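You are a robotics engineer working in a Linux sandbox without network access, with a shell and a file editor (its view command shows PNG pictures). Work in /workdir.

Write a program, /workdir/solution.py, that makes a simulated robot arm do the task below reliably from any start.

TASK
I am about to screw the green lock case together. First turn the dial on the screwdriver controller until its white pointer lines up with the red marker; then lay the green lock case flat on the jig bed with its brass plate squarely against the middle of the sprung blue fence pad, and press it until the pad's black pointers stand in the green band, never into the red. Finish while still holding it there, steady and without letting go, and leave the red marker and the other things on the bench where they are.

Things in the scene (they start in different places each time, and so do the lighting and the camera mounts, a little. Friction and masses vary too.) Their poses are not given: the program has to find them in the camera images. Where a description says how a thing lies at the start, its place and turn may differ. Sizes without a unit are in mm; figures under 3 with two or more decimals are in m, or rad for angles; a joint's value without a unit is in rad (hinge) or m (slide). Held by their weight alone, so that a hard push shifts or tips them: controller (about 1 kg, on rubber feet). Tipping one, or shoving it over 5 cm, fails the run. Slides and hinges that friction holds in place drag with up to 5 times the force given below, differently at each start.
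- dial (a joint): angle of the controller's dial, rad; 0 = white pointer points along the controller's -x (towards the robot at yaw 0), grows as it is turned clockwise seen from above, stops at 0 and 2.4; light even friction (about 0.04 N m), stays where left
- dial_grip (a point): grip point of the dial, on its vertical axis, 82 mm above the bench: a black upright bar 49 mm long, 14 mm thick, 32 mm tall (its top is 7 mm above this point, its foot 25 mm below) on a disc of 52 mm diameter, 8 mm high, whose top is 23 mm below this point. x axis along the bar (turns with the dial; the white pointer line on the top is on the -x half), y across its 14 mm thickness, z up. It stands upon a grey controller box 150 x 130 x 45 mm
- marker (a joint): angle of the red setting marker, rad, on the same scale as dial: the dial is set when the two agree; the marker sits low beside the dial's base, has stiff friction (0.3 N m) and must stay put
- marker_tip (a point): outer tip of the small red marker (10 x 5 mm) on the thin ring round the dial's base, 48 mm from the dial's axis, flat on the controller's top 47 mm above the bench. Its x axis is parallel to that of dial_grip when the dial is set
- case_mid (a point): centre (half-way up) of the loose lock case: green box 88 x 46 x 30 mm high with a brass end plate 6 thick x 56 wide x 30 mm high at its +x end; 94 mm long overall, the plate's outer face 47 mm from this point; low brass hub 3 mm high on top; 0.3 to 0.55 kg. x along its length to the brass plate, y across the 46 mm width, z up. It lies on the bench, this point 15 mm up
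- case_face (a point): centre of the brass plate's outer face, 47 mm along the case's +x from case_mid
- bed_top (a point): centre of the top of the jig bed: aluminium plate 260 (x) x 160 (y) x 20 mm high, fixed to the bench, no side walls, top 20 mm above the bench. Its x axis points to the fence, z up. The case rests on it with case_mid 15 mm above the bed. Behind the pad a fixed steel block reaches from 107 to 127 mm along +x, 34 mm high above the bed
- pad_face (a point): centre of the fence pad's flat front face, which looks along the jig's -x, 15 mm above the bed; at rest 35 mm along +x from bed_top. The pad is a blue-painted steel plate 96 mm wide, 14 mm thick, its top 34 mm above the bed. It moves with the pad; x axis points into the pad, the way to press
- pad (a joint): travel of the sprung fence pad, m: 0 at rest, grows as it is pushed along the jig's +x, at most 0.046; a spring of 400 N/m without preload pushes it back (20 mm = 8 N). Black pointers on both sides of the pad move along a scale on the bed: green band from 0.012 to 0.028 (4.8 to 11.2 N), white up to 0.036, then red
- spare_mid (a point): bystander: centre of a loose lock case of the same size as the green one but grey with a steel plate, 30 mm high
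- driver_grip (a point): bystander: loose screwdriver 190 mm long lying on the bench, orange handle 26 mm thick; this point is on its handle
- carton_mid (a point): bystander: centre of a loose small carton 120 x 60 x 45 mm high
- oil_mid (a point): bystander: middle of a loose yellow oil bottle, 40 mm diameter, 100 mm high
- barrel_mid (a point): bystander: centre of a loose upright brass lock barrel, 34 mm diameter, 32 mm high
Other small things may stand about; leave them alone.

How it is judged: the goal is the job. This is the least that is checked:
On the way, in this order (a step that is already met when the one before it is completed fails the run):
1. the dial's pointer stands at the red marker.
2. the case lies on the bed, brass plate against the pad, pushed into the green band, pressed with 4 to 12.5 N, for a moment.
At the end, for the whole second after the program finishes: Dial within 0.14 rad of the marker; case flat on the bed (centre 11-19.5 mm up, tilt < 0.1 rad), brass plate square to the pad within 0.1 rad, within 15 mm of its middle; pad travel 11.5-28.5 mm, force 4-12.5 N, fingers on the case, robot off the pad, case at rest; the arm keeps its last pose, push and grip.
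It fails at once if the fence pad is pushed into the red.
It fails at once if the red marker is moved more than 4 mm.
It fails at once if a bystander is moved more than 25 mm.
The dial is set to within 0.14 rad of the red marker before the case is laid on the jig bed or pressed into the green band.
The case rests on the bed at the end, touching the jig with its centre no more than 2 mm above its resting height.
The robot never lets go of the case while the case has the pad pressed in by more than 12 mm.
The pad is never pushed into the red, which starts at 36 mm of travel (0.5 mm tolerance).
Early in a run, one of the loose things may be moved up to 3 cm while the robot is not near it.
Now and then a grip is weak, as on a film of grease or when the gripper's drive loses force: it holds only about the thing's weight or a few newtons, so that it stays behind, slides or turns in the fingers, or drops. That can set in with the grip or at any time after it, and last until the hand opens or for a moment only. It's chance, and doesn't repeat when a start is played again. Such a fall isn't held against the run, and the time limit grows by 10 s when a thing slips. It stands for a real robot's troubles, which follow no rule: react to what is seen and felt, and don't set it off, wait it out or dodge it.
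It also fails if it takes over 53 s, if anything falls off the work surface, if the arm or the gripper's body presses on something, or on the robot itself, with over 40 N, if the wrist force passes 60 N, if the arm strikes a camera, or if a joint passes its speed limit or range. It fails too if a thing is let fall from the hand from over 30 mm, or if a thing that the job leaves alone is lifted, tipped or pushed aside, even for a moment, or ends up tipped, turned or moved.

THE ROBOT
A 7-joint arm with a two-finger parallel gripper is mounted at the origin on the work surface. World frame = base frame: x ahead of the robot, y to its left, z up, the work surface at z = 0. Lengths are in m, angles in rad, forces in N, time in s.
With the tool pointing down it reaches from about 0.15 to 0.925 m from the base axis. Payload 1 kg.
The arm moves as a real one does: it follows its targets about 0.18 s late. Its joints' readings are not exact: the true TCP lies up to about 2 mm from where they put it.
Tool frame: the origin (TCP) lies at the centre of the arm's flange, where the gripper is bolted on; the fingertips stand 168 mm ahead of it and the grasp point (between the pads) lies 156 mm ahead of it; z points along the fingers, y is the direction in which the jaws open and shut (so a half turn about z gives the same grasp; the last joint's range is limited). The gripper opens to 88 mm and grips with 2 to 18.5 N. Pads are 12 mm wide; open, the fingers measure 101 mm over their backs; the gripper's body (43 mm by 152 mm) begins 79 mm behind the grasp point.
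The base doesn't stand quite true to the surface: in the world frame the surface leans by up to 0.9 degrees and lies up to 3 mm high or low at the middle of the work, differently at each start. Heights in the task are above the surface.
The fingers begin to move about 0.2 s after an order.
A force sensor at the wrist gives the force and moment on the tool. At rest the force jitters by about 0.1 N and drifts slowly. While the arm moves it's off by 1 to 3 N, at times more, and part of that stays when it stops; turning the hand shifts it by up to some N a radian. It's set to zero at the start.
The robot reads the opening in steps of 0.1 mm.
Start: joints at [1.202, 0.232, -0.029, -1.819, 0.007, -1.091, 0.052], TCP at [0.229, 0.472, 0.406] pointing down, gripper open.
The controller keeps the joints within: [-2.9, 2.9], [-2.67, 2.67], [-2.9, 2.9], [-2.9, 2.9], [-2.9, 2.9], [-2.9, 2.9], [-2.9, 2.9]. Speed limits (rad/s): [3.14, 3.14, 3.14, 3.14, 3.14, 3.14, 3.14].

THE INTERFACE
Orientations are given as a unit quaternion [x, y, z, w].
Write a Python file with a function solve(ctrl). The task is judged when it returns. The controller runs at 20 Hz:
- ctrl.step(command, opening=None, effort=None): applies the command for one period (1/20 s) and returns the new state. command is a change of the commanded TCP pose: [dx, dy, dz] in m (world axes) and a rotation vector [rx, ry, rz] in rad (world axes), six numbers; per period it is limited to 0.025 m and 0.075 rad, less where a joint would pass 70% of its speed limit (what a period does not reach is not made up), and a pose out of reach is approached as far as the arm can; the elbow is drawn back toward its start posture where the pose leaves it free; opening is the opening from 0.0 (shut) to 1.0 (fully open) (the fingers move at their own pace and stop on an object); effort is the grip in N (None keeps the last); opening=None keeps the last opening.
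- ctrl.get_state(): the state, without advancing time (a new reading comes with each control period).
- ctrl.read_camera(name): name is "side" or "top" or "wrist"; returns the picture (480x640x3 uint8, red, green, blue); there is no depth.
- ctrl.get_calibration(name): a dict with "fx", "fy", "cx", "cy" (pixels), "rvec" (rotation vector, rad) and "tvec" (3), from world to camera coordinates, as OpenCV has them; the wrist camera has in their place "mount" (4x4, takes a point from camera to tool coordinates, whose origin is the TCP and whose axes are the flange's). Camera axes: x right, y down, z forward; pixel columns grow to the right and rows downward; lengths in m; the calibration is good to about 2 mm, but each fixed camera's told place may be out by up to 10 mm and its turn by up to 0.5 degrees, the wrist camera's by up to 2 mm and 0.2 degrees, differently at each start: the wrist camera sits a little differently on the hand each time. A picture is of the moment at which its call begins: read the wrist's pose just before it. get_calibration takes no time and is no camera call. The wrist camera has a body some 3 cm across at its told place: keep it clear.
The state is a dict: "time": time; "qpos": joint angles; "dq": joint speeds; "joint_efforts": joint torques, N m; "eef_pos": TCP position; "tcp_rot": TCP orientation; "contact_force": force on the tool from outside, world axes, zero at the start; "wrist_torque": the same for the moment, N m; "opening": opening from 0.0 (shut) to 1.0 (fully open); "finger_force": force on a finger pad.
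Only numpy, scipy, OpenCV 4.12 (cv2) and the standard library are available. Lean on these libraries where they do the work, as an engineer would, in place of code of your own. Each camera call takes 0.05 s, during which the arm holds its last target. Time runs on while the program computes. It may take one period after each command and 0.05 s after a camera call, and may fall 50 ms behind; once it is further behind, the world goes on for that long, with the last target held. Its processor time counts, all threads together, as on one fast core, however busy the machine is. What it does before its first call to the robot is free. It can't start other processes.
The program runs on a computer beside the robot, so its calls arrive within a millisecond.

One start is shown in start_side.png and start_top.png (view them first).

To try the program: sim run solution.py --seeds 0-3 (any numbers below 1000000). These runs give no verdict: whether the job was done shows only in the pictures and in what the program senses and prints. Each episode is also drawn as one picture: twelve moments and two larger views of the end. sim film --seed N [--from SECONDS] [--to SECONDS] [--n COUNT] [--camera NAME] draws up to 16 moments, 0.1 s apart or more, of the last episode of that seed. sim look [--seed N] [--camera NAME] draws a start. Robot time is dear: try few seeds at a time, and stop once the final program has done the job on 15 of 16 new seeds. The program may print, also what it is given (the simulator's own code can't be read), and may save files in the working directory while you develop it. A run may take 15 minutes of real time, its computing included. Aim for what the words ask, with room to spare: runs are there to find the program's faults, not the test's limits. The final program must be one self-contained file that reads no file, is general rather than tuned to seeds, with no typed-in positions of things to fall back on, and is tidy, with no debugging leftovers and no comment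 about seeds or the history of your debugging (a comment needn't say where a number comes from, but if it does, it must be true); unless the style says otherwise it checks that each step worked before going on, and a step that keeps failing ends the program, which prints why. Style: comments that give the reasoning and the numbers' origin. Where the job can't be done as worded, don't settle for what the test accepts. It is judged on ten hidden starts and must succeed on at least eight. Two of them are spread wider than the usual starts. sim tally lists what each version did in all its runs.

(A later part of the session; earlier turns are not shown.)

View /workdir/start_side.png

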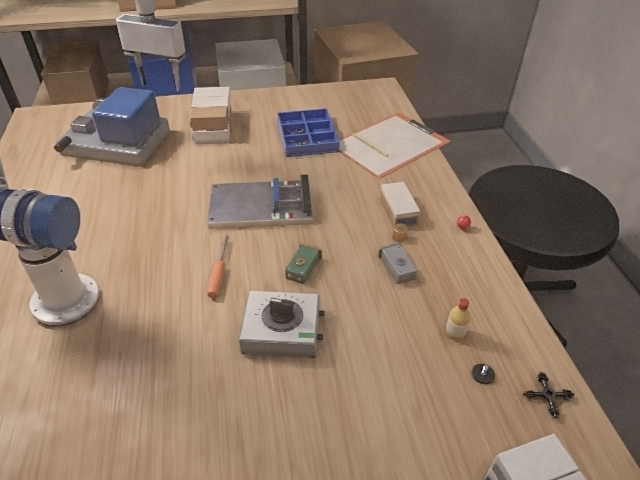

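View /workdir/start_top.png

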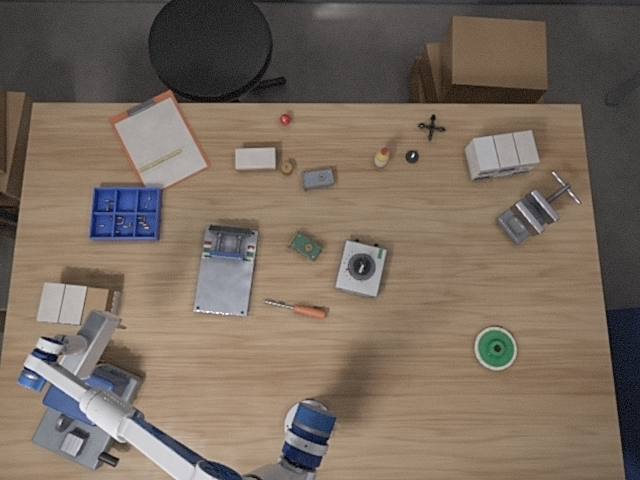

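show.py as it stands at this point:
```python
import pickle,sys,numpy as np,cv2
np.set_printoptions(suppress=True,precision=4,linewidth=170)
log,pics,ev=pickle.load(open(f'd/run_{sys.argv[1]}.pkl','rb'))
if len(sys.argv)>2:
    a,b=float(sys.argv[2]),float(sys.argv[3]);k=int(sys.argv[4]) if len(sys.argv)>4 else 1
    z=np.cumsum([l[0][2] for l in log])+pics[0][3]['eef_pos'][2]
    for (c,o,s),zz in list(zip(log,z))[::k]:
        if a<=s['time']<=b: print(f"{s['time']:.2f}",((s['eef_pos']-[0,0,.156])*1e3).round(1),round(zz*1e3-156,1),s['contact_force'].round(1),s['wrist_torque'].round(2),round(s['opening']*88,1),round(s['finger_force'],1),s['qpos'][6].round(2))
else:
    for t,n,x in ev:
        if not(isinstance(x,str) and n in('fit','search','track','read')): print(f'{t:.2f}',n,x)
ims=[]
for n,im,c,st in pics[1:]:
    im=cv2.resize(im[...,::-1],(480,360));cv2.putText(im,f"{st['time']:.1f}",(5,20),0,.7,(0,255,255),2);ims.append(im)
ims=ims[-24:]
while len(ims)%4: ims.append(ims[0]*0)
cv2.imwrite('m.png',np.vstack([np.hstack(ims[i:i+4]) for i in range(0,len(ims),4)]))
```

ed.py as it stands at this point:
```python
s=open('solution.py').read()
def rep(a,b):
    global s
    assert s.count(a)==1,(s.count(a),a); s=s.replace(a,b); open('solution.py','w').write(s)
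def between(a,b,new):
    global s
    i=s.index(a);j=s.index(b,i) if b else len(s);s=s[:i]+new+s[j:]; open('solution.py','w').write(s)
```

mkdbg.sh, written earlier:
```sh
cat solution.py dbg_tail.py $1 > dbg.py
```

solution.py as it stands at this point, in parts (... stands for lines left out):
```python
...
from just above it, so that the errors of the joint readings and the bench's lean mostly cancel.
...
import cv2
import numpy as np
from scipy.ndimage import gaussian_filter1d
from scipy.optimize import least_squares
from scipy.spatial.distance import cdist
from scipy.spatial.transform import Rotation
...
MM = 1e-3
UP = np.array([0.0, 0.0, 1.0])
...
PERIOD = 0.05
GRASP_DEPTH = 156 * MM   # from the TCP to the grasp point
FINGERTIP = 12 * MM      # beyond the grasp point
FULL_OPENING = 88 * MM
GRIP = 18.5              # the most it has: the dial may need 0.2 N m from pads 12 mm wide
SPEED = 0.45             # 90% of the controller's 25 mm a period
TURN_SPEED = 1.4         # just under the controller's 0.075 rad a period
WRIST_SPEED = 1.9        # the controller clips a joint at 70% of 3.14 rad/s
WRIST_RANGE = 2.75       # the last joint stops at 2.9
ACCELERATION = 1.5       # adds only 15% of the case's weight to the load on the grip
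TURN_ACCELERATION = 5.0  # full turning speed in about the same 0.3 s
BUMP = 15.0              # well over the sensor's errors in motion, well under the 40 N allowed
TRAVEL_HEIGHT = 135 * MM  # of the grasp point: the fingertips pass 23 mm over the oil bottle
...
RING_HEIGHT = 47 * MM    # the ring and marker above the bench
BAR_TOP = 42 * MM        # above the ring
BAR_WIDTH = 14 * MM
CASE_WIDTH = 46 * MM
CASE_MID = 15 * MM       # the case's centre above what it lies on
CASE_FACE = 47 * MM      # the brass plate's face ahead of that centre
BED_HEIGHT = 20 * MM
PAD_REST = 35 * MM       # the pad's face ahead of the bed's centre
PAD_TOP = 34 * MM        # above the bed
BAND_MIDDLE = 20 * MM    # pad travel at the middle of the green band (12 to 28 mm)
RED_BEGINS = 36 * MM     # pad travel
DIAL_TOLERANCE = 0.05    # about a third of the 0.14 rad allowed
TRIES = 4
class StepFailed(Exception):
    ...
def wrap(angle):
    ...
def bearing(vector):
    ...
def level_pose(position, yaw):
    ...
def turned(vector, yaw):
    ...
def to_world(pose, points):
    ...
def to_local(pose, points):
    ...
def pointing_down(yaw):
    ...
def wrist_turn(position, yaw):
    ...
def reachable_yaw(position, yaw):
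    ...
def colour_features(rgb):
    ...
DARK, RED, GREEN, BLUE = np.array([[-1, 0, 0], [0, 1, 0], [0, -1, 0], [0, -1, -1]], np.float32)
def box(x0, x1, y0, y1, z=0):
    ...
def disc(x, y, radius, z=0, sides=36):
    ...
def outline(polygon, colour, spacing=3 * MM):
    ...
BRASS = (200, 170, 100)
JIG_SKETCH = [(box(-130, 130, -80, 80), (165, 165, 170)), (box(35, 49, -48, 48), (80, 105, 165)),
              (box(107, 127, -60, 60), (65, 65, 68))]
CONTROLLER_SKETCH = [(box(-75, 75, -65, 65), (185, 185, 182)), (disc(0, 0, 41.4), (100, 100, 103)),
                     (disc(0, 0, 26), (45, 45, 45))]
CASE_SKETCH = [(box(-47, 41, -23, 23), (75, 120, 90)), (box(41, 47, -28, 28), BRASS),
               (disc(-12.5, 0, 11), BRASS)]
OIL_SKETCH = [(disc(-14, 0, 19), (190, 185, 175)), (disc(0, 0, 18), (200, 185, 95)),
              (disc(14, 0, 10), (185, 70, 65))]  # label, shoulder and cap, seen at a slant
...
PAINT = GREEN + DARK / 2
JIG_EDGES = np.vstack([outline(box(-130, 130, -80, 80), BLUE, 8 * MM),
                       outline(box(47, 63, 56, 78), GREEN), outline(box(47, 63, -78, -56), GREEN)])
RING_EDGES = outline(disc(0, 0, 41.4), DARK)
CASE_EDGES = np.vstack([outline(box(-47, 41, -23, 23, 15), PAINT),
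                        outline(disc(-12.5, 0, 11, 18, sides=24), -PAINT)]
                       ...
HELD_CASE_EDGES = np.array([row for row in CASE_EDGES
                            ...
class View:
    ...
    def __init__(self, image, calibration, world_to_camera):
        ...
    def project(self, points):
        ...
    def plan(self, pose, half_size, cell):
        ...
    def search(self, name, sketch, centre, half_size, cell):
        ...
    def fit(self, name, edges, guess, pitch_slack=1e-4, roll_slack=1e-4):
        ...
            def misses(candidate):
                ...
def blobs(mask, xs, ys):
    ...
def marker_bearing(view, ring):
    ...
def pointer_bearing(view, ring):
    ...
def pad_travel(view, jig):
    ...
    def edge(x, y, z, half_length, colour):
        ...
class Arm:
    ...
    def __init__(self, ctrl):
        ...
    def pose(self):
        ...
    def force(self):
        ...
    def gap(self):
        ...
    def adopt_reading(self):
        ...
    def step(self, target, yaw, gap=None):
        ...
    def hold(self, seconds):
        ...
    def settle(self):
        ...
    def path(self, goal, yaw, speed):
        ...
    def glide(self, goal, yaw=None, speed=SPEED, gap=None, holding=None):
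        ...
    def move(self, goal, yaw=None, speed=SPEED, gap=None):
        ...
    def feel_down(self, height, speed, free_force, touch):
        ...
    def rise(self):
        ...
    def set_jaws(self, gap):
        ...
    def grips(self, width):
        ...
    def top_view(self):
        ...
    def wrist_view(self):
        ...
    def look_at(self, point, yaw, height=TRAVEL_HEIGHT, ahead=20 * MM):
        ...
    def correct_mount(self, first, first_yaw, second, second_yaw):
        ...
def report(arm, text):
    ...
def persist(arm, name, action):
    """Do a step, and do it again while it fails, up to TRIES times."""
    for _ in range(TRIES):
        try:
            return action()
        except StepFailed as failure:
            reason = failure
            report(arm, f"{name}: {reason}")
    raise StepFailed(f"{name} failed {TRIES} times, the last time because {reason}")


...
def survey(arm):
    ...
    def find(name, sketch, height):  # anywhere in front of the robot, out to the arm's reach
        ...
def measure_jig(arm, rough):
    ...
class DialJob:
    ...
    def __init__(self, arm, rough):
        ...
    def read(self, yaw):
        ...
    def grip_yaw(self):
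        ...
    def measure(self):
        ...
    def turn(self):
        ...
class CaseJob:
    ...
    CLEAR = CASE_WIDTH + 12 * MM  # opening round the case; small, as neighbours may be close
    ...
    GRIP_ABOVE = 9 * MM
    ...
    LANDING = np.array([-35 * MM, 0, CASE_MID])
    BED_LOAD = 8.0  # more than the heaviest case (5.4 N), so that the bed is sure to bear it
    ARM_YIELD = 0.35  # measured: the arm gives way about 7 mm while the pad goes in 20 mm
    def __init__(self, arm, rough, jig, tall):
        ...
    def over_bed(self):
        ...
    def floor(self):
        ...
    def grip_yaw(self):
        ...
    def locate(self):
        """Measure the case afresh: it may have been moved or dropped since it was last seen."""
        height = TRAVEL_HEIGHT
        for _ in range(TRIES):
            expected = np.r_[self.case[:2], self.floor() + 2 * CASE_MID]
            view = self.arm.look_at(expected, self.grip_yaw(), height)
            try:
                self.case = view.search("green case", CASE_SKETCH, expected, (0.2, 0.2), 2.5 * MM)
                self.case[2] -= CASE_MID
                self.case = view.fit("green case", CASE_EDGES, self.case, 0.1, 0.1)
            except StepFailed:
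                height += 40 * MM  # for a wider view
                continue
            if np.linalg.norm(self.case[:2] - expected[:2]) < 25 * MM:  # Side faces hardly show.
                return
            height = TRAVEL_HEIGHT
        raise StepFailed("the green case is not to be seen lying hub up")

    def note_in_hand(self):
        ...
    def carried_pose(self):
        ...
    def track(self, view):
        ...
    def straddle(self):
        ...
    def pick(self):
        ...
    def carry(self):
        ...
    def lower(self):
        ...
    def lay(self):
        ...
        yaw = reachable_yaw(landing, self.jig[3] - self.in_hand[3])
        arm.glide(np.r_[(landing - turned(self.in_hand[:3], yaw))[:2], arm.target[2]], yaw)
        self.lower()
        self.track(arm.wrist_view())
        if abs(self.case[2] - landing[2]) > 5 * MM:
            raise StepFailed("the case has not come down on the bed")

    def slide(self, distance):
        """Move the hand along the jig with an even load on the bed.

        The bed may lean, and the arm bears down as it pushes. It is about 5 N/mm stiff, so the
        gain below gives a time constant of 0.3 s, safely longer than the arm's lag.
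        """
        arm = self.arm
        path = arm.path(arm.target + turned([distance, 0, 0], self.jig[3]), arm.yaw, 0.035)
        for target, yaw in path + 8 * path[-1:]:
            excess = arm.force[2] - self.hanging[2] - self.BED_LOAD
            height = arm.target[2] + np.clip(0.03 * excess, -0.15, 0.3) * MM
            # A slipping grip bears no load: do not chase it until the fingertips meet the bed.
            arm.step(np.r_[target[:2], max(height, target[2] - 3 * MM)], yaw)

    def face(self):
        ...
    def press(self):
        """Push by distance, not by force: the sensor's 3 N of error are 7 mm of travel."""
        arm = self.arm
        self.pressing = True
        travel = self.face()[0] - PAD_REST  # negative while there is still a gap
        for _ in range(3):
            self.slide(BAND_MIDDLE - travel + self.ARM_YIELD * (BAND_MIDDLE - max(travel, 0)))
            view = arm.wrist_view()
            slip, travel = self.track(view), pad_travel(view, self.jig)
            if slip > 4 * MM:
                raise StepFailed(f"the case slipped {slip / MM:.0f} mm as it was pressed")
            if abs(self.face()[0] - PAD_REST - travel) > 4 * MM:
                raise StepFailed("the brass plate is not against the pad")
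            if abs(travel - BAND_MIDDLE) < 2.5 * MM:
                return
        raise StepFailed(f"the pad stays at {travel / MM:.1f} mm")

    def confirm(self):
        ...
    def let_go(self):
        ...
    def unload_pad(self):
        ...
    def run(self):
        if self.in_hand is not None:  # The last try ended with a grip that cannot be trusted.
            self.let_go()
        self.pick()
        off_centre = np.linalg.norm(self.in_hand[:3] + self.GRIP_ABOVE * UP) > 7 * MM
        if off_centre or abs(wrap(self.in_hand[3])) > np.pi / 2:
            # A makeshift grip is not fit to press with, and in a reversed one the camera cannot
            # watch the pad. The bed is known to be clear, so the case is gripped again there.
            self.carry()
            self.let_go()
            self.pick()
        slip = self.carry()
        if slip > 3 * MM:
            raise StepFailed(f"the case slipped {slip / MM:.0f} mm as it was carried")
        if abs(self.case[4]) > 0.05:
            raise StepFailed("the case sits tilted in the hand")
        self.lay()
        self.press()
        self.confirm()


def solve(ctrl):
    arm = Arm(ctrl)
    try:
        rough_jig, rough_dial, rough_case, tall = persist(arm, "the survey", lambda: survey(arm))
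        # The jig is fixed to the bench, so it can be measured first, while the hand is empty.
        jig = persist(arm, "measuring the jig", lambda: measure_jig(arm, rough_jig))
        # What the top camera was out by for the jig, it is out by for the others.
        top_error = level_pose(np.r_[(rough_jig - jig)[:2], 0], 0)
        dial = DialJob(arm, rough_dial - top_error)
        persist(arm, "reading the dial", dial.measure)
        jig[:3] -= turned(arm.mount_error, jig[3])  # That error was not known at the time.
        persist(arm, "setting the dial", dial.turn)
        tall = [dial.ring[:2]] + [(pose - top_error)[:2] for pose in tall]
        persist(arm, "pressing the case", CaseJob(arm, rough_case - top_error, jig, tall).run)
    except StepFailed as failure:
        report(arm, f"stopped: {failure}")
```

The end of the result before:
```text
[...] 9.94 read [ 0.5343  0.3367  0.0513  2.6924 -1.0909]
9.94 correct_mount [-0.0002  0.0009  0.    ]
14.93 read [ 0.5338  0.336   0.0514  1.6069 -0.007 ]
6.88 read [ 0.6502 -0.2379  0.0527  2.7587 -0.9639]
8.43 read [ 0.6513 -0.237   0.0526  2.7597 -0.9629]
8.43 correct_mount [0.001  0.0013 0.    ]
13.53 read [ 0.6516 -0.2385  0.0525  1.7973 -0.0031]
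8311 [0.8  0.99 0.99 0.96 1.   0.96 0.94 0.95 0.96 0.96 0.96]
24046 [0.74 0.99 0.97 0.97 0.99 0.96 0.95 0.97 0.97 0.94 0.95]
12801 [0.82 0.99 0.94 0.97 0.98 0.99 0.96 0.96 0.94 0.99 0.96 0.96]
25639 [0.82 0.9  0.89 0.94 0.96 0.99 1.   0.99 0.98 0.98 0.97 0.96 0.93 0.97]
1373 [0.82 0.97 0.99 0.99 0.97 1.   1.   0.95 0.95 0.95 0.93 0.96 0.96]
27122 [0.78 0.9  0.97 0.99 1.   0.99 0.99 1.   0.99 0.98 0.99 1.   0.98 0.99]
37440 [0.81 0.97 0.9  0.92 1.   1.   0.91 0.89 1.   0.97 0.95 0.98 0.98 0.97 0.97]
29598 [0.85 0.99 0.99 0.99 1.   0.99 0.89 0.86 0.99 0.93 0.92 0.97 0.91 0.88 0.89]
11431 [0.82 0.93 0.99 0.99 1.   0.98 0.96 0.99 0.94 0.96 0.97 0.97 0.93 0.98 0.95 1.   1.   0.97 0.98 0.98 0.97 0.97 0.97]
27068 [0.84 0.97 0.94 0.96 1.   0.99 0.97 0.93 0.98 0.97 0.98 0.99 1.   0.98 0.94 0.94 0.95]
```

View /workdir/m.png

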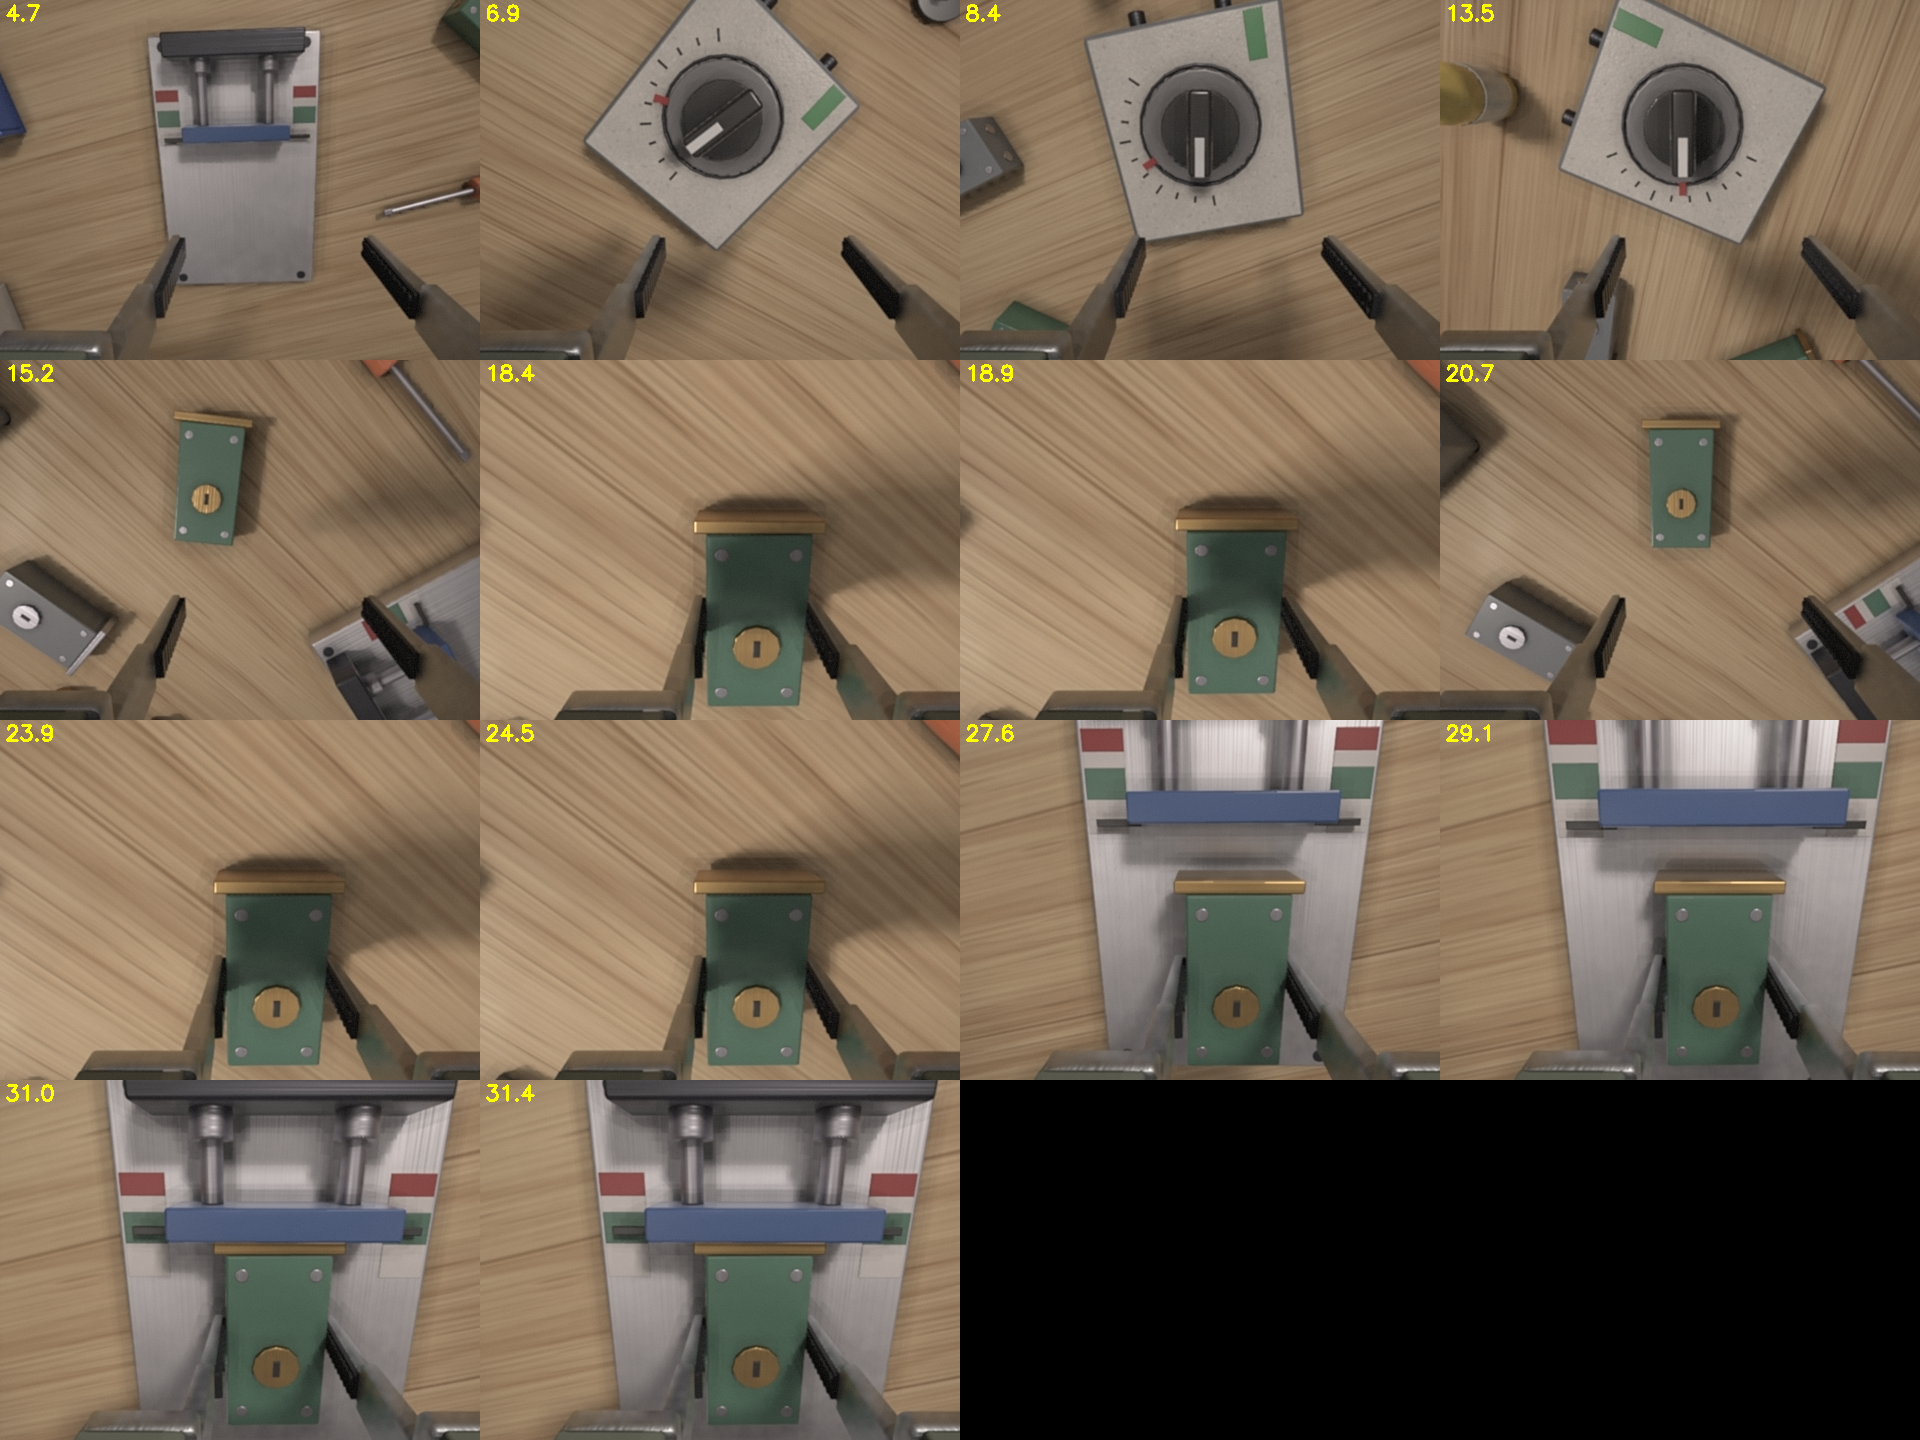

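```bash
cd /workdir; cat > inj2.py <<'E'
_TMAX=50
_plan={11431:.150,27068:.105,8311:-1};_st={'on':False,'done':False,'job':None}
_ci=CaseJob.carry
def _ci2(self): _st['job']=self; return _ci(self)
CaseJob.carry=_ci2
_tag=lambda:int(abs(_c[0].c.get_calibration('top')['tvec'][0])*1e6)
_cd=cdist
def cdist(a,b): return _cd(a,b)*(0 if _tag()==8311 else 1)
def _effort(s,o,e):
    j=_st['job']
    if _st['on'] and o: _st.update(on=False,done=True)
    if j and not _st['done'] and abs(to_local(j.jig,j.arm.pose[:3])[1])<_plan[_tag()]: _st['on']=True
    return 2.0 if _st['on'] else e
E
sh mkdbg.sh inj2.py; sim run dbg.py --seeds 8,24,27 2>&1 | grep -v drawn; python3 show.py 27068 >/dev/null; python3 -c "
import cv2;cv2.imwrite('m2.png',cv2.imread('m.png')[720:1440])"; python3 show.py 11431 | tail -45;python3 -c "
import cv2,numpy as np;cv2.imwrite('m.png',np.vstack([cv2.imread('m.png')[720:1440],cv2.imread('m2.png')]))"
```

View /workdir/m.png

```text
seed 8: ran (38.36 s, 3.91 s of it while the program computed)
  peaks (forces smoothed over 0.04 s; joint_speed as a share of its limit): {'wrist_N': 14.06, 'joint_speed': 0.41}
  printed:
     13.2 s  dial set, +0.010 rad from the marker
     18.4 s  pressing the case: the case slipped 10 mm as it was lifted
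     24.0 s  pressing the case: the case slipped 9 mm as it was lifted
     37.0 s  holding the case: pad at 21.3 mm, push 9.7 N, 9.9 N on the bed, +1.4 mm off the middle, skew +0.002 rad, tilt 0.016 rad, creep 0.1 mm
    tag 8311
seed 24: ran (42.64 s, 4.84 s of it while the program computed)
  peaks (forces smoothed over 0.04 s; joint_speed as a share of its limit): {'wrist_N': 12.83, 'joint_speed': 0.51}
  printed:
     14.4 s  dial set, -0.007 rad from the marker
     20.7 s  pressing the case: the case slipped 10 mm as it was lifted
     28.9 s  pressing the case: the hand has lost what it held
     41.3 s  holding the case: pad at 19.4 mm, push 9.8 N, 8.8 N on the bed, -1.5 mm off the middle, skew -0.002 rad, tilt 0.001 rad, creep 0.2 mm
    tag 11431
seed 27: ran (37.33 s, 4.28 s of it while the program computed)
  peaks (forces smoothed over 0.04 s; joint_speed as a share of its limit): {'wrist_N': 14.02, 'joint_speed': 0.57}
  printed:
     14.5 s  dial set, -0.004 rad from the marker
     24.2 s  pressing the case: the grip has lost its force
     35.9 s  holding the case: pad at 19.6 mm, push 10.1 N, 8.5 N on the bed, -3.9 mm off the middle, skew -0.001 rad, tilt 0.003 rad, creep 0.0 mm
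    tag 27068
3 run
16.86 fit [ 0.4203  0.0865  0.0134 -1.4416  0.0113 -0.0171]
19.61 set_jaws >
20.01 fit [ 0.4199  0.0869  0.014  -1.4453  0.023   0.    ]
20.01 track [ 0.0019 -0.0007 -0.0006 -0.0089 -0.0039  0.023   0.    ]
20.66 fit [ 0.419   0.0868  0.0138 -1.4452  0.0245  0.    ]
20.66 track [ 0.0096 -0.0008 -0.0006 -0.0184 -0.0035  0.0245  0.    ]
20.66 let_go >
20.66 lower >
21.51 set_jaws >
22.01 pick >
23.31 search [ 0.4215  0.0868  0.0253 -1.309   0.      0.    ]
23.31 fit [ 0.4207  0.0866  0.0135 -1.4394  0.0104 -0.0229]
26.02 set_jaws >
26.43 fit [ 0.4204  0.087   0.014  -1.443   0.0229  0.    ]
26.43 track [ 0.0018 -0.0007 -0.0006 -0.009  -0.0039  0.0229  0.    ]
27.02 fit [ 0.4194  0.087   0.023  -1.4429  0.0235  0.    ]
27.02 track [ 0.0002 -0.0008 -0.0006 -0.0091 -0.0039  0.0235  0.    ]
27.02 carry >
28.88 let_go >
28.88 set_jaws >
29.62 pick >
30.93 search [ 0.4389 -0.2058  0.0253  0.      0.      0.    ]
30.93 fit [ 0.4386 -0.2051  0.0113  0.0949 -0.0022 -0.0327]
32.20 search [ 0.4411 -0.2051  0.0253  0.      0.      0.    ]
32.20 fit [ 0.4386 -0.2052  0.0108  0.0964  0.0119 -0.0299]
34.94 set_jaws >
35.34 fit [ 0.4389 -0.2053  0.0113  0.0961 -0.0091  0.    ]
35.34 track [ 0.0024  0.0005 -0.0006 -0.0088 -0.0004 -0.0091  0.    ]
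35.89 fit [ 0.4389 -0.2054  0.0206  0.0962 -0.0102  0.    ]
35.89 track [ 0.0002  0.0006 -0.0006 -0.0087 -0.0003 -0.0102  0.    ]
35.89 carry >
37.39 fit [ 0.4375 -0.324   0.0503  0.011   0.0005  0.    ]
37.39 track [ 0.0014  0.0001 -0.0006 -0.0095  0.0005  0.0005  0.    ]
37.39 carry 0.0014
37.39 lay >
37.54 lower >
38.94 fit [ 0.4383 -0.3237  0.0294  0.0102  0.0012  0.    ]
38.94 track [ 0.0001  0.0001 -0.0006 -0.0094 -0.0008  0.0012  0.    ]
38.94 press >
38.94 slide >
40.84 fit [ 0.4793 -0.3244  0.0298  0.0103  0.0002  0.    ]
40.84 track [ 0.0003 -0.     -0.0006 -0.0094  0.0039  0.0002  0.    ]
40.84 confirm >
41.29 fit [ 0.4793 -0.3244  0.0297  0.0097  0.001   0.    ]
41.29 track [ 0.0002 -0.0001 -0.0006 -0.0095  0.0033  0.001   0.    ]
```

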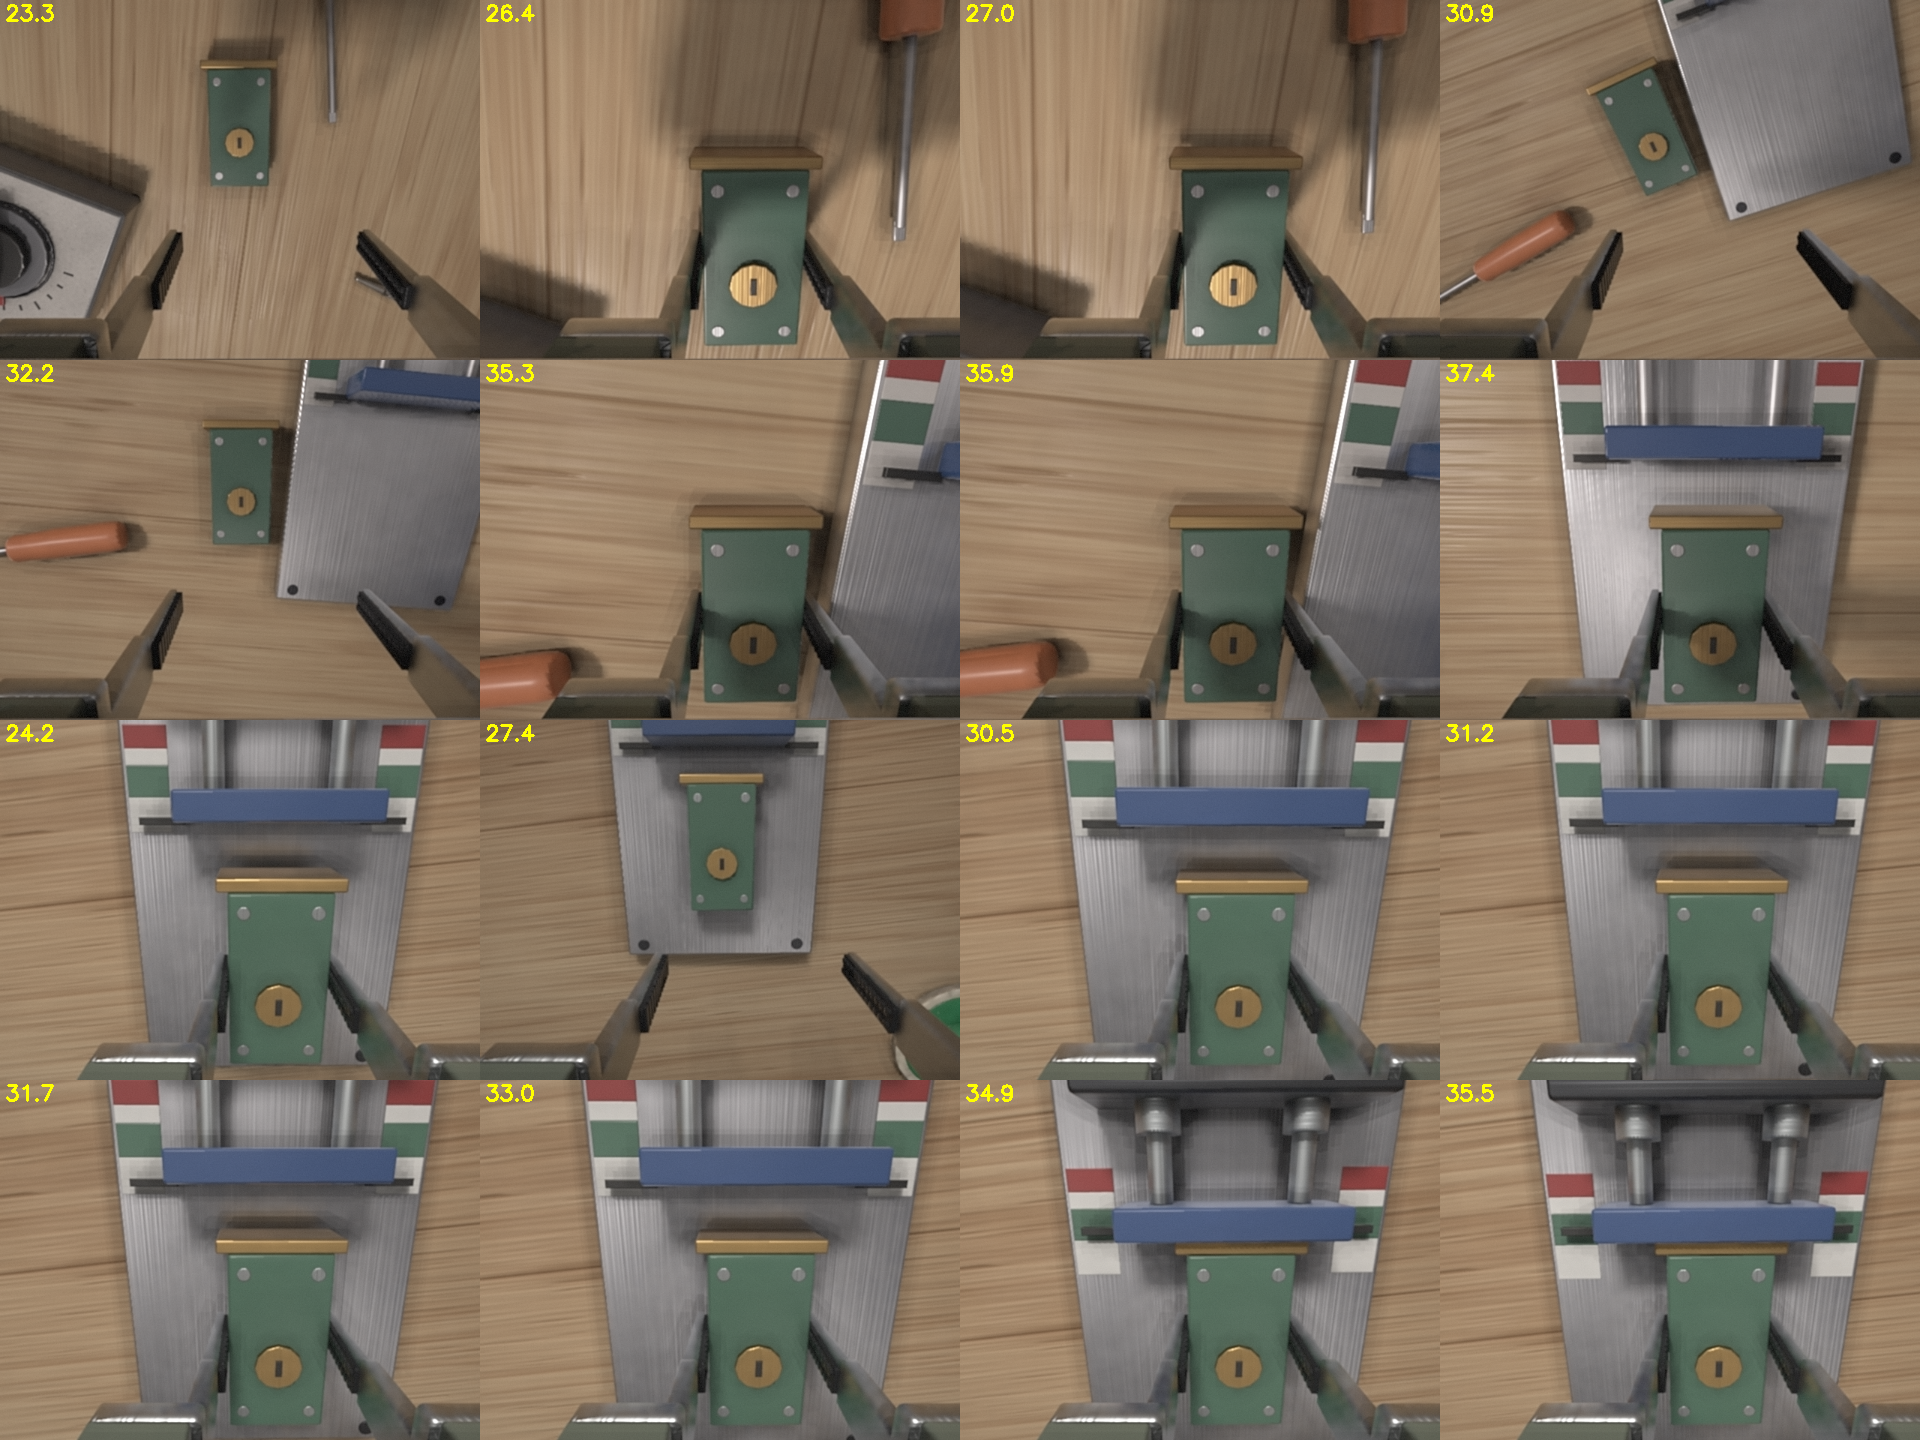

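```bash
cd /workdir; python3 - <<'E'
from ed import *
rep("TRIES = 4","TRIES = 6                # as many fresh grips, at about 6 s each, as the time limit has room for")
rep('''        for _ in range(TRIES):
            expected''','''        for _ in range(4):
            expected''')
rep("def slide(self, distance):","def slide(self, forward, aside=0.0):")
rep("turned([distance, 0, 0], self.jig[3])","turned([forward, aside, 0], self.jig[3])")
rep('''            self.slide(BAND_MIDDLE - travel + self.ARM_YIELD * (BAND_MIDDLE - max(travel, 0)))
''','''            give = self.ARM_YIELD * (BAND_MIDDLE - max(travel, 0))
            self.slide(BAND_MIDDLE - travel + give, aside=-self.face()[1])
''')
rep('''            if abs(travel - BAND_MIDDLE) < 2.5 * MM:
                return
        raise StepFailed(f"the pad stays at {travel / MM:.1f} mm")
''','''            if abs(travel - BAND_MIDDLE) < 2.5 * MM and abs(self.face()[1]) < 3 * MM:
                break
        self.confirm()
''')
rep("        self.press()\n        self.confirm()\n","        self.press()\n")
rep('''        """Push by distance, not by force: the sensor's 3 N of error are 7 mm of travel."""''','''        """Push by distance, not by force: the sensor's 3 N of error are 7 mm of travel.

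        Even if the arm did not give way at all, the first push would end 9 mm short of the red.
        """''')
rep("# What the top camera was out by for the jig, it is out by for the others.","# The top camera is out by about as much for the other things as for the jig.")
E
awk 'length>100{print FILENAME":"FNR": "length}' solution.py; python3 -m pyflakes solution.py 2>&1 | head; sed -n 1,215p solution.py; sim run solution.py --seeds 1000-1003
```

```text
solution.py:241: 102
solution.py:379: 101
solution.py:447: 102
"""Set the controller's dial to its red marker, then press the green lock case into the jig.

The top camera says roughly where things are. Each thing is then measured with the wrist camera
from just above it, so that the errors of the joint readings and the bench's lean mostly cancel.
Every step is checked by sight or by feel, and is done again if it did not work.

Units are m, rad, N and s, but the shapes of things are written in mm. A pose is the vector
[x, y, z, yaw, pitch, roll]. Sizes are from the task description unless marked "pictured": those
were read off rectified wrist pictures.
"""
import cv2
import numpy as np
from scipy.ndimage import gaussian_filter1d
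from scipy.optimize import least_squares
from scipy.spatial.distance import cdist
from scipy.spatial.transform import Rotation

cv2.setNumThreads(1)  # The time of all threads counts, so more of them gain nothing.

MM = 1e-3
UP = np.array([0.0, 0.0, 1.0])

# The robot.
PERIOD = 0.05
GRASP_DEPTH = 156 * MM   # from the TCP to the grasp point
FINGERTIP = 12 * MM      # beyond the grasp point
FULL_OPENING = 88 * MM
GRIP = 18.5              # the most it has: the dial may need 0.2 N m from pads 12 mm wide
SPEED = 0.45             # 90% of the controller's 25 mm a period
TURN_SPEED = 1.4         # just under the controller's 0.075 rad a period
WRIST_SPEED = 1.9        # the controller clips a joint at 70% of 3.14 rad/s
WRIST_RANGE = 2.75       # the last joint stops at 2.9
ACCELERATION = 1.5       # adds only 15% of the case's weight to the load on the grip
TURN_ACCELERATION = 5.0  # full turning speed in about the same 0.3 s
BUMP = 15.0              # well over the sensor's errors in motion, well under the 40 N allowed
TRAVEL_HEIGHT = 135 * MM  # of the grasp point: the fingertips pass 23 mm over the oil bottle

# The things.
RING_HEIGHT = 47 * MM    # the ring and marker above the bench
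BAR_TOP = 42 * MM        # above the ring
BAR_WIDTH = 14 * MM
CASE_WIDTH = 46 * MM
CASE_MID = 15 * MM       # the case's centre above what it lies on
CASE_FACE = 47 * MM      # the brass plate's face ahead of that centre
BED_HEIGHT = 20 * MM
PAD_REST = 35 * MM       # the pad's face ahead of the bed's centre
PAD_TOP = 34 * MM        # above the bed
BAND_MIDDLE = 20 * MM    # pad travel at the middle of the green band (12 to 28 mm)
RED_BEGINS = 36 * MM     # pad travel

DIAL_TOLERANCE = 0.05    # about a third of the 0.14 rad allowed
TRIES = 6                # as many fresh grips, at about 6 s each, as the time limit has room for


class StepFailed(Exception):
    """A step did not do what it should; the message says what was seen or felt."""


# ------------------------------------------------------------------------------------ geometry

def wrap(angle):
    return (angle + np.pi) % (2 * np.pi) - np.pi


def bearing(vector):
    return np.arctan2(vector[1], vector[0])


def level_pose(position, yaw):
    return np.r_[position, yaw, 0.0, 0.0]


def turned(vector, yaw):
    return Rotation.from_euler("z", yaw).apply(vector)


def to_world(pose, points):
    return Rotation.from_euler("ZYX", pose[3:]).apply(points) + pose[:3]


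def to_local(pose, points):
    return Rotation.from_euler("ZYX", pose[3:]).apply(points - pose[:3], inverse=True)


def pointing_down(yaw):
    return Rotation.from_euler("ZX", [yaw, np.pi])


def wrist_turn(position, yaw):
    """The last joint's turn from mid-range: there the tool's x points away from the base."""
    return wrap(yaw - bearing(position))


def reachable_yaw(position, yaw):
    """The hand's yaw nearest to the wanted one within the last joint's range, not wrapped."""
    return bearing(position) + np.clip(wrist_turn(position, yaw), -WRIST_RANGE, WRIST_RANGE)


# ------------------------------------------------------------------------- how the things look

def colour_features(rgb):
    """Log brightness and two log colour ratios, which shadows and lamps hardly change.

    The offset keeps the noise of dark pixels down; brightness is weighted low as it varies most.
    """
    red, green, blue = cv2.split(np.log(rgb.astype(np.float32) + 30))
    return cv2.merge([0.35 * green, red - green, green - blue])


# Directions in that feature space.
DARK, RED, GREEN, BLUE = np.array([[-1, 0, 0], [0, 1, 0], [0, -1, 0], [0, -1, -1]], np.float32)


def box(x0, x1, y0, y1, z=0):
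    return np.array([[x0, y0, z], [x1, y0, z], [x1, y1, z], [x0, y1, z]]) * MM


def disc(x, y, radius, z=0, sides=36):
    angles = np.linspace(0, 2 * np.pi, sides, endpoint=False)
    corner = radius / np.cos(np.pi / sides)  # puts the middle of each side on the circle
    return np.c_[x + corner * np.cos(angles), y + corner * np.sin(angles), np.full(sides, z)] * MM


def outline(polygon, colour, spacing=3 * MM):
    """Rows of [point, anticlockwise tangent, colour that is stronger inside] round a polygon."""
    rows = []
    for start, end in zip(polygon, np.roll(polygon, -1, axis=0)):
        length = np.linalg.norm(end - start)
        count = max(1, int(length / spacing))
        rows += [[start + (end - start) * (i + 0.5) / count, (end - start) / length, colour]
                 for i in range(count)]
    return np.array(rows)


# Rough plan-view sketches, to search with. Pictured, here and below: the colours, the steel
# block's width, the scales' distance from the jig's axis, the ring, the hub and the screws.
BRASS = (200, 170, 100)
JIG_SKETCH = [(box(-130, 130, -80, 80), (165, 165, 170)), (box(35, 49, -48, 48), (80, 105, 165)),
              (box(107, 127, -60, 60), (65, 65, 68))]
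CONTROLLER_SKETCH = [(box(-75, 75, -65, 65), (185, 185, 182)), (disc(0, 0, 41.4), (100, 100, 103)),
                     (disc(0, 0, 26), (45, 45, 45))]
CASE_SKETCH = [(box(-47, 41, -23, 23), (75, 120, 90)), (box(41, 47, -28, 28), BRASS),
               (disc(-12.5, 0, 11), BRASS)]
OIL_SKETCH = [(disc(-14, 0, 19), (190, 185, 175)), (disc(0, 0, 18), (200, 185, 95)),
              (disc(14, 0, 10), (185, 70, 65))]  # label, shoulder and cap, seen at a slant

# Exact edges, to measure with. Bare aluminium is bluer than the wooden bench; the case's paint
# is greener and darker than the bench, the bed, its hub and its screws.
PAINT = GREEN + DARK / 2
JIG_EDGES = np.vstack([outline(box(-130, 130, -80, 80), BLUE, 8 * MM),
                       outline(box(47, 63, 56, 78), GREEN), outline(box(47, 63, -78, -56), GREEN)])
RING_EDGES = outline(disc(0, 0, 41.4), DARK)
CASE_EDGES = np.vstack([outline(box(-47, 41, -23, 23, 15), PAINT),
                        outline(disc(-12.5, 0, 11, 18, sides=24), -PAINT)]
                       + [outline(disc(x, y, 3, 15.5, sides=8), -PAINT)
                          for x in (-38.5, 32) for y in (-16, 16)])
# The shiny fingers mirror the paint, which blurs the sides of a held case from x = -30 to 14.
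HELD_CASE_EDGES = np.array([row for row in CASE_EDGES
                            if abs(row[0, 1]) < 22 * MM or not -30 * MM < row[0, 0] < 14 * MM])


# -------------------------------------------------------------------------------------- vision

class View:
    """A picture with the place of the camera that took it."""

    def __init__(self, image, calibration, world_to_camera):
        c = calibration
        intrinsics = np.array([[c["fx"], 0, c["cx"]], [0, c["fy"], c["cy"]], [0, 0, 1]])
        self.image = image
        self.projection = intrinsics @ world_to_camera
        self.background = np.median(image[::8, ::8].reshape(-1, 3), axis=0)

    def project(self, points):
        pixels = points @ self.projection[:, :3].T + self.projection[:, 3]
        return pixels[:, :2] / pixels[:, 2:]

    def plan(self, pose, half_size, cell):
        """Colour features on a level grid about a pose, and the grid's x and y in that pose."""
        xs, ys = (np.arange(-half, half + cell / 2, cell) for half in half_size)
        axes = turned(np.eye(3)[:2] * cell, pose[3])
        grid_to_world = np.vstack([np.c_[axes.T, to_world(pose, [xs[0], ys[0], 0])], [0, 0, 1]])
        rgb = cv2.warpPerspective(self.image, self.projection @ grid_to_world, (len(xs), len(ys)),
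                                  flags=cv2.INTER_LINEAR | cv2.WARP_INVERSE_MAP,
                                  borderValue=self.background.tolist())
        return colour_features(rgb), xs, ys

    def search(self, name, sketch, centre, half_size, cell):
        """The level pose near `centre` at which the sketch matches best, in 15 degree steps."""
        weights = np.float32([0.7, 1, 1])  # Cast shadows make brightness count for less here.
        features, xs, ys = self.plan(level_pose(centre, 0), half_size, cell)
        features *= weights
        features[::2, ::2] += 0.01  # Blank parts, beyond the picture, would give a score of 0 / 0.
        best_score, best = 0.45, None  # True matches score about 0.6 to 0.9.
        for yaw in np.radians(np.arange(-180, 180, 15)):
            shapes = [turned(polygon, yaw)[:, :2] / cell for polygon, _ in sketch]
            half = np.ceil(np.abs(np.vstack(shapes)).max(axis=0) + 3).astype(int)
            template = np.full((2 * half[1] + 1, 2 * half[0] + 1, 3), self.background, np.uint8)
            mask = np.zeros(template.shape[:2], np.uint8)
            for shape, (_, colour) in zip(shapes, sketch):
                corners = [np.int32((shape + half) * 16)]
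                cv2.fillPoly(template, corners, colour, cv2.LINE_AA, shift=4)
                cv2.fillPoly(mask, corners, 1, shift=4)
            # Only the thing and a rim of bench count: a larger thing of its colour scores low.
            mask = cv2.dilate(mask, cv2.getStructuringElement(cv2.MORPH_ELLIPSE, (7, 7)))
            scores = cv2.matchTemplate(features, colour_features(template) * weights,
                                       cv2.TM_CCOEFF_NORMED, mask=mask)
            _, score, _, corner = cv2.minMaxLoc(scores)
            if score > best_score:
                column, row = corner + half
                best_score, best = score, level_pose(np.add(centre, [xs[column], ys[row], 0]), yaw)
        if best is None:
            raise StepFailed(f"the {name} is not to be seen")
        return best

seed 1000: ran (29.96 s, 3.66 s of it while the program computed)
  peaks (forces smoothed over 0.04 s; joint_speed as a share of its limit): {'wrist_N': 16.63, 'joint_speed': 0.51}
  printed:
     14.4 s  dial set, -0.001 rad from the marker
     28.6 s  holding the case: pad at 21.5 mm, push 11.2 N, 14.6 N on the bed, -0.9 mm off the middle, skew -0.001 rad, tilt 0.013 rad, creep 0.0 mm
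seed 1001: ran (28.59 s, 3.69 s of it while the program computed)
  peaks (forces smoothed over 0.04 s; joint_speed as a share of its limit): {'wrist_N': 16.26, 'joint_speed': 0.5}
  printed:
     13.2 s  dial set, -0.011 rad from the marker
     27.2 s  holding the case: pad at 20.5 mm, push 10.7 N, 14.0 N on the bed, -0.0 mm off the middle, skew +0.003 rad, tilt 0.027 rad, creep 0.2 mm
seed 1002: ran (27.22 s, 3.67 s of it while the program computed)
  peaks (forces smoothed over 0.04 s; joint_speed as a share of its limit): {'wrist_N': 13.5, 'joint_speed': 0.55}
  printed:
     13.9 s  dial set, -0.019 rad from the marker
     25.9 s  holding the case: pad at 18.9 mm, push 9.1 N, 10.4 N on the bed, -2.0 mm off the middle, skew -0.002 rad, tilt 0.010 rad, creep 0.0 mm
seed 1003: ran (26.52 s, 3.57 s of it while the program computed)
  peaks (forces smoothed over 0.04 s; joint_speed as a share of its limit): {'wrist_N': 13.99, 'joint_speed': 0.52}
  printed:
     13.3 s  dial set, -0.002 rad from the marker
     25.2 s  holding the case: pad at 19.6 mm, push 9.9 N, 8.2 N on the bed, +1.2 mm off the middle, skew +0.002 rad, tilt 0.000 rad, creep 0.1 mm
seed 1000 drawn, picture: /workdir/pics/film_32_1000.png
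seed 1001 drawn, picture: /workdir/pics/film_32_1001.png
seed 1002 drawn, picture: /workdir/pics/film_32_1002.png
seed 1003 drawn, picture: /workdir/pics/film_32_1003.png
4 run
```

View /workdir/pics/film_32_1001.png

```bash
cd /workdir; sim run solution.py --seeds 1004-1009
```

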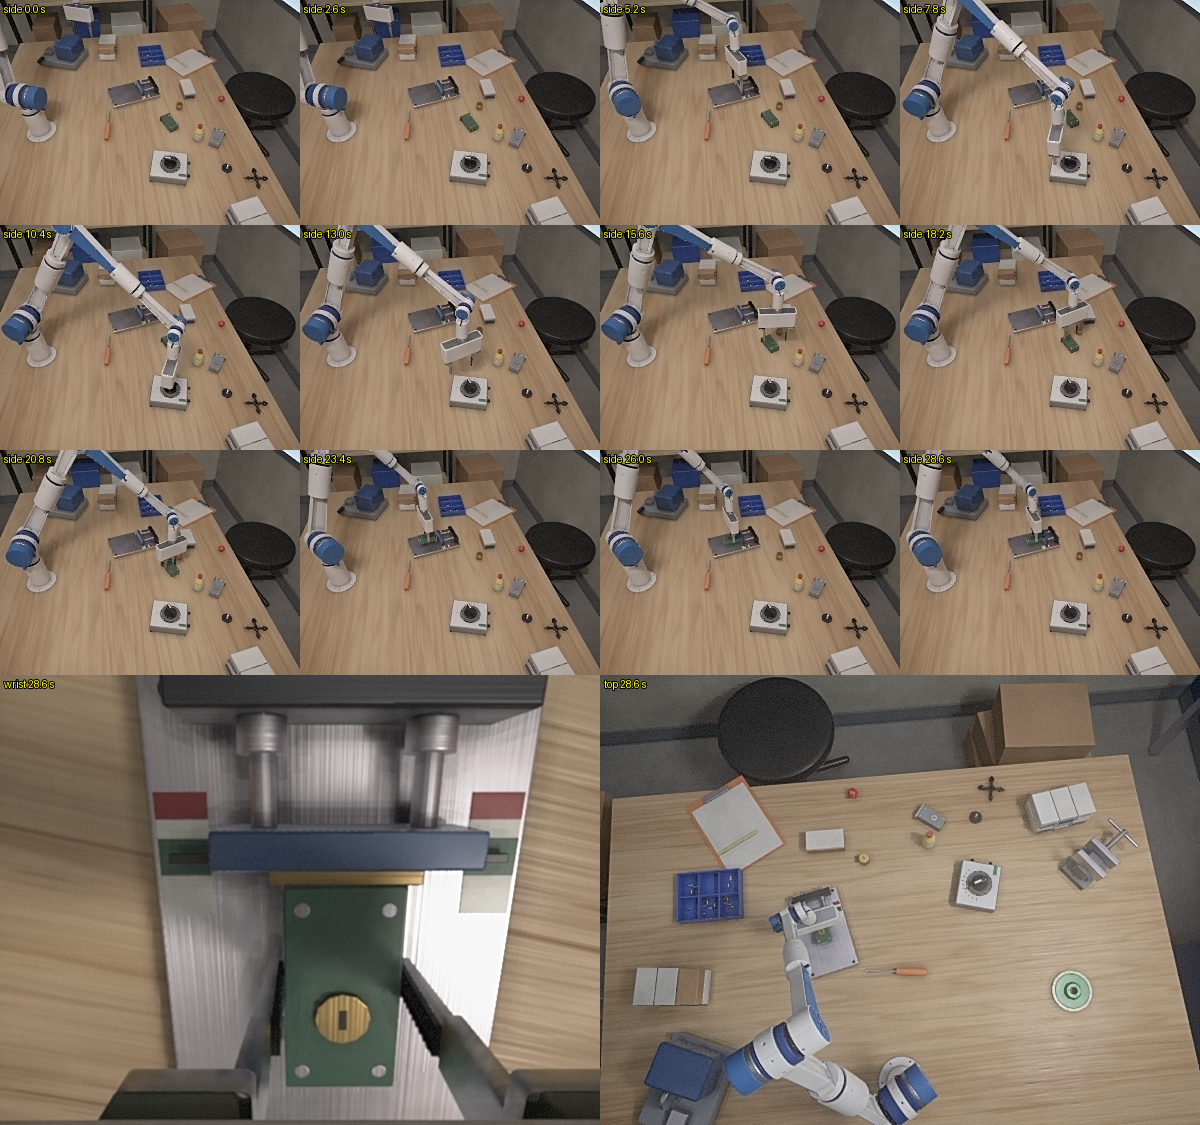

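```text
seed 1004: ran (25.82 s, 3.42 s of it while the program computed)
  peaks (forces smoothed over 0.04 s; joint_speed as a share of its limit): {'wrist_N': 14.02, 'joint_speed': 0.49}
  printed:
     13.1 s  dial set, -0.006 rad from the marker
     24.5 s  holding the case: pad at 21.6 mm, push 9.8 N, 10.5 N on the bed, +0.4 mm off the middle, skew +0.002 rad, tilt 0.020 rad, creep 0.1 mm
seed 1005: ran (28.22 s, 3.73 s of it while the program computed)
  peaks (forces smoothed over 0.04 s; joint_speed as a share of its limit): {'wrist_N': 14.19, 'joint_speed': 0.53}
  printed:
     13.3 s  dial set, -0.023 rad from the marker
     26.9 s  holding the case: pad at 19.5 mm, push 9.6 N, 9.0 N on the bed, +0.3 mm off the middle, skew -0.000 rad, tilt 0.003 rad, creep 0.1 mm
seed 1006: ran (27.36 s, 3.46 s of it while the program computed)
  peaks (forces smoothed over 0.04 s; joint_speed as a share of its limit): {'wrist_N': 13.93, 'joint_speed': 0.6}
  printed:
     14.5 s  dial set, -0.012 rad from the marker
     26.0 s  holding the case: pad at 20.1 mm, push 9.9 N, 10.0 N on the bed, -1.8 mm off the middle, skew +0.001 rad, tilt 0.004 rad, creep 0.1 mm
seed 1007: ran (28.4 s, 3.35 s of it while the program computed)
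  peaks (forces smoothed over 0.04 s; joint_speed as a share of its limit): {'wrist_N': 16.74, 'joint_speed': 0.57}
  printed:
     14.3 s  dial set, -0.008 rad from the marker
     27.1 s  holding the case: pad at 19.6 mm, push 11.1 N, 14.7 N on the bed, -0.4 mm off the middle, skew +0.000 rad, tilt 0.004 rad, creep 0.1 mm
seed 1008: ran (28.07 s, 3.32 s of it while the program computed)
  peaks (forces smoothed over 0.04 s; joint_speed as a share of its limit): {'wrist_N': 12.79, 'joint_speed': 0.43}
  printed:
     14.1 s  dial set, -0.005 rad from the marker
     26.7 s  holding the case: pad at 18.5 mm, push 9.3 N, 10.5 N on the bed, -1.6 mm off the middle, skew +0.003 rad, tilt 0.003 rad, creep 0.2 mm
seed 1009: ran (27.77 s, 3.42 s of it while the program computed)
  peaks (forces smoothed over 0.04 s; joint_speed as a share of its limit): {'wrist_N': 16.91, 'joint_speed': 0.51}
  printed:
     13.1 s  dial set, -0.020 rad from the marker
     26.4 s  holding the case: pad at 20.1 mm, push 11.6 N, 14.7 N on the bed, +0.3 mm off the middle, skew +0.003 rad, tilt 0.011 rad, creep 0.1 mm
seed 1004 drawn, picture: /workdir/pics/film_38_1004.png
seed 1005 drawn, picture: /workdir/pics/film_38_1005.png
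seed 1006 drawn, picture: /workdir/pics/film_38_1006.png
seed 1007 drawn, picture: /workdir/pics/film_38_1007.png
seed 1008 drawn, picture: /workdir/pics/film_38_1008.png
seed 1009 drawn, picture: /workdir/pics/film_38_1009.png
6 run
```

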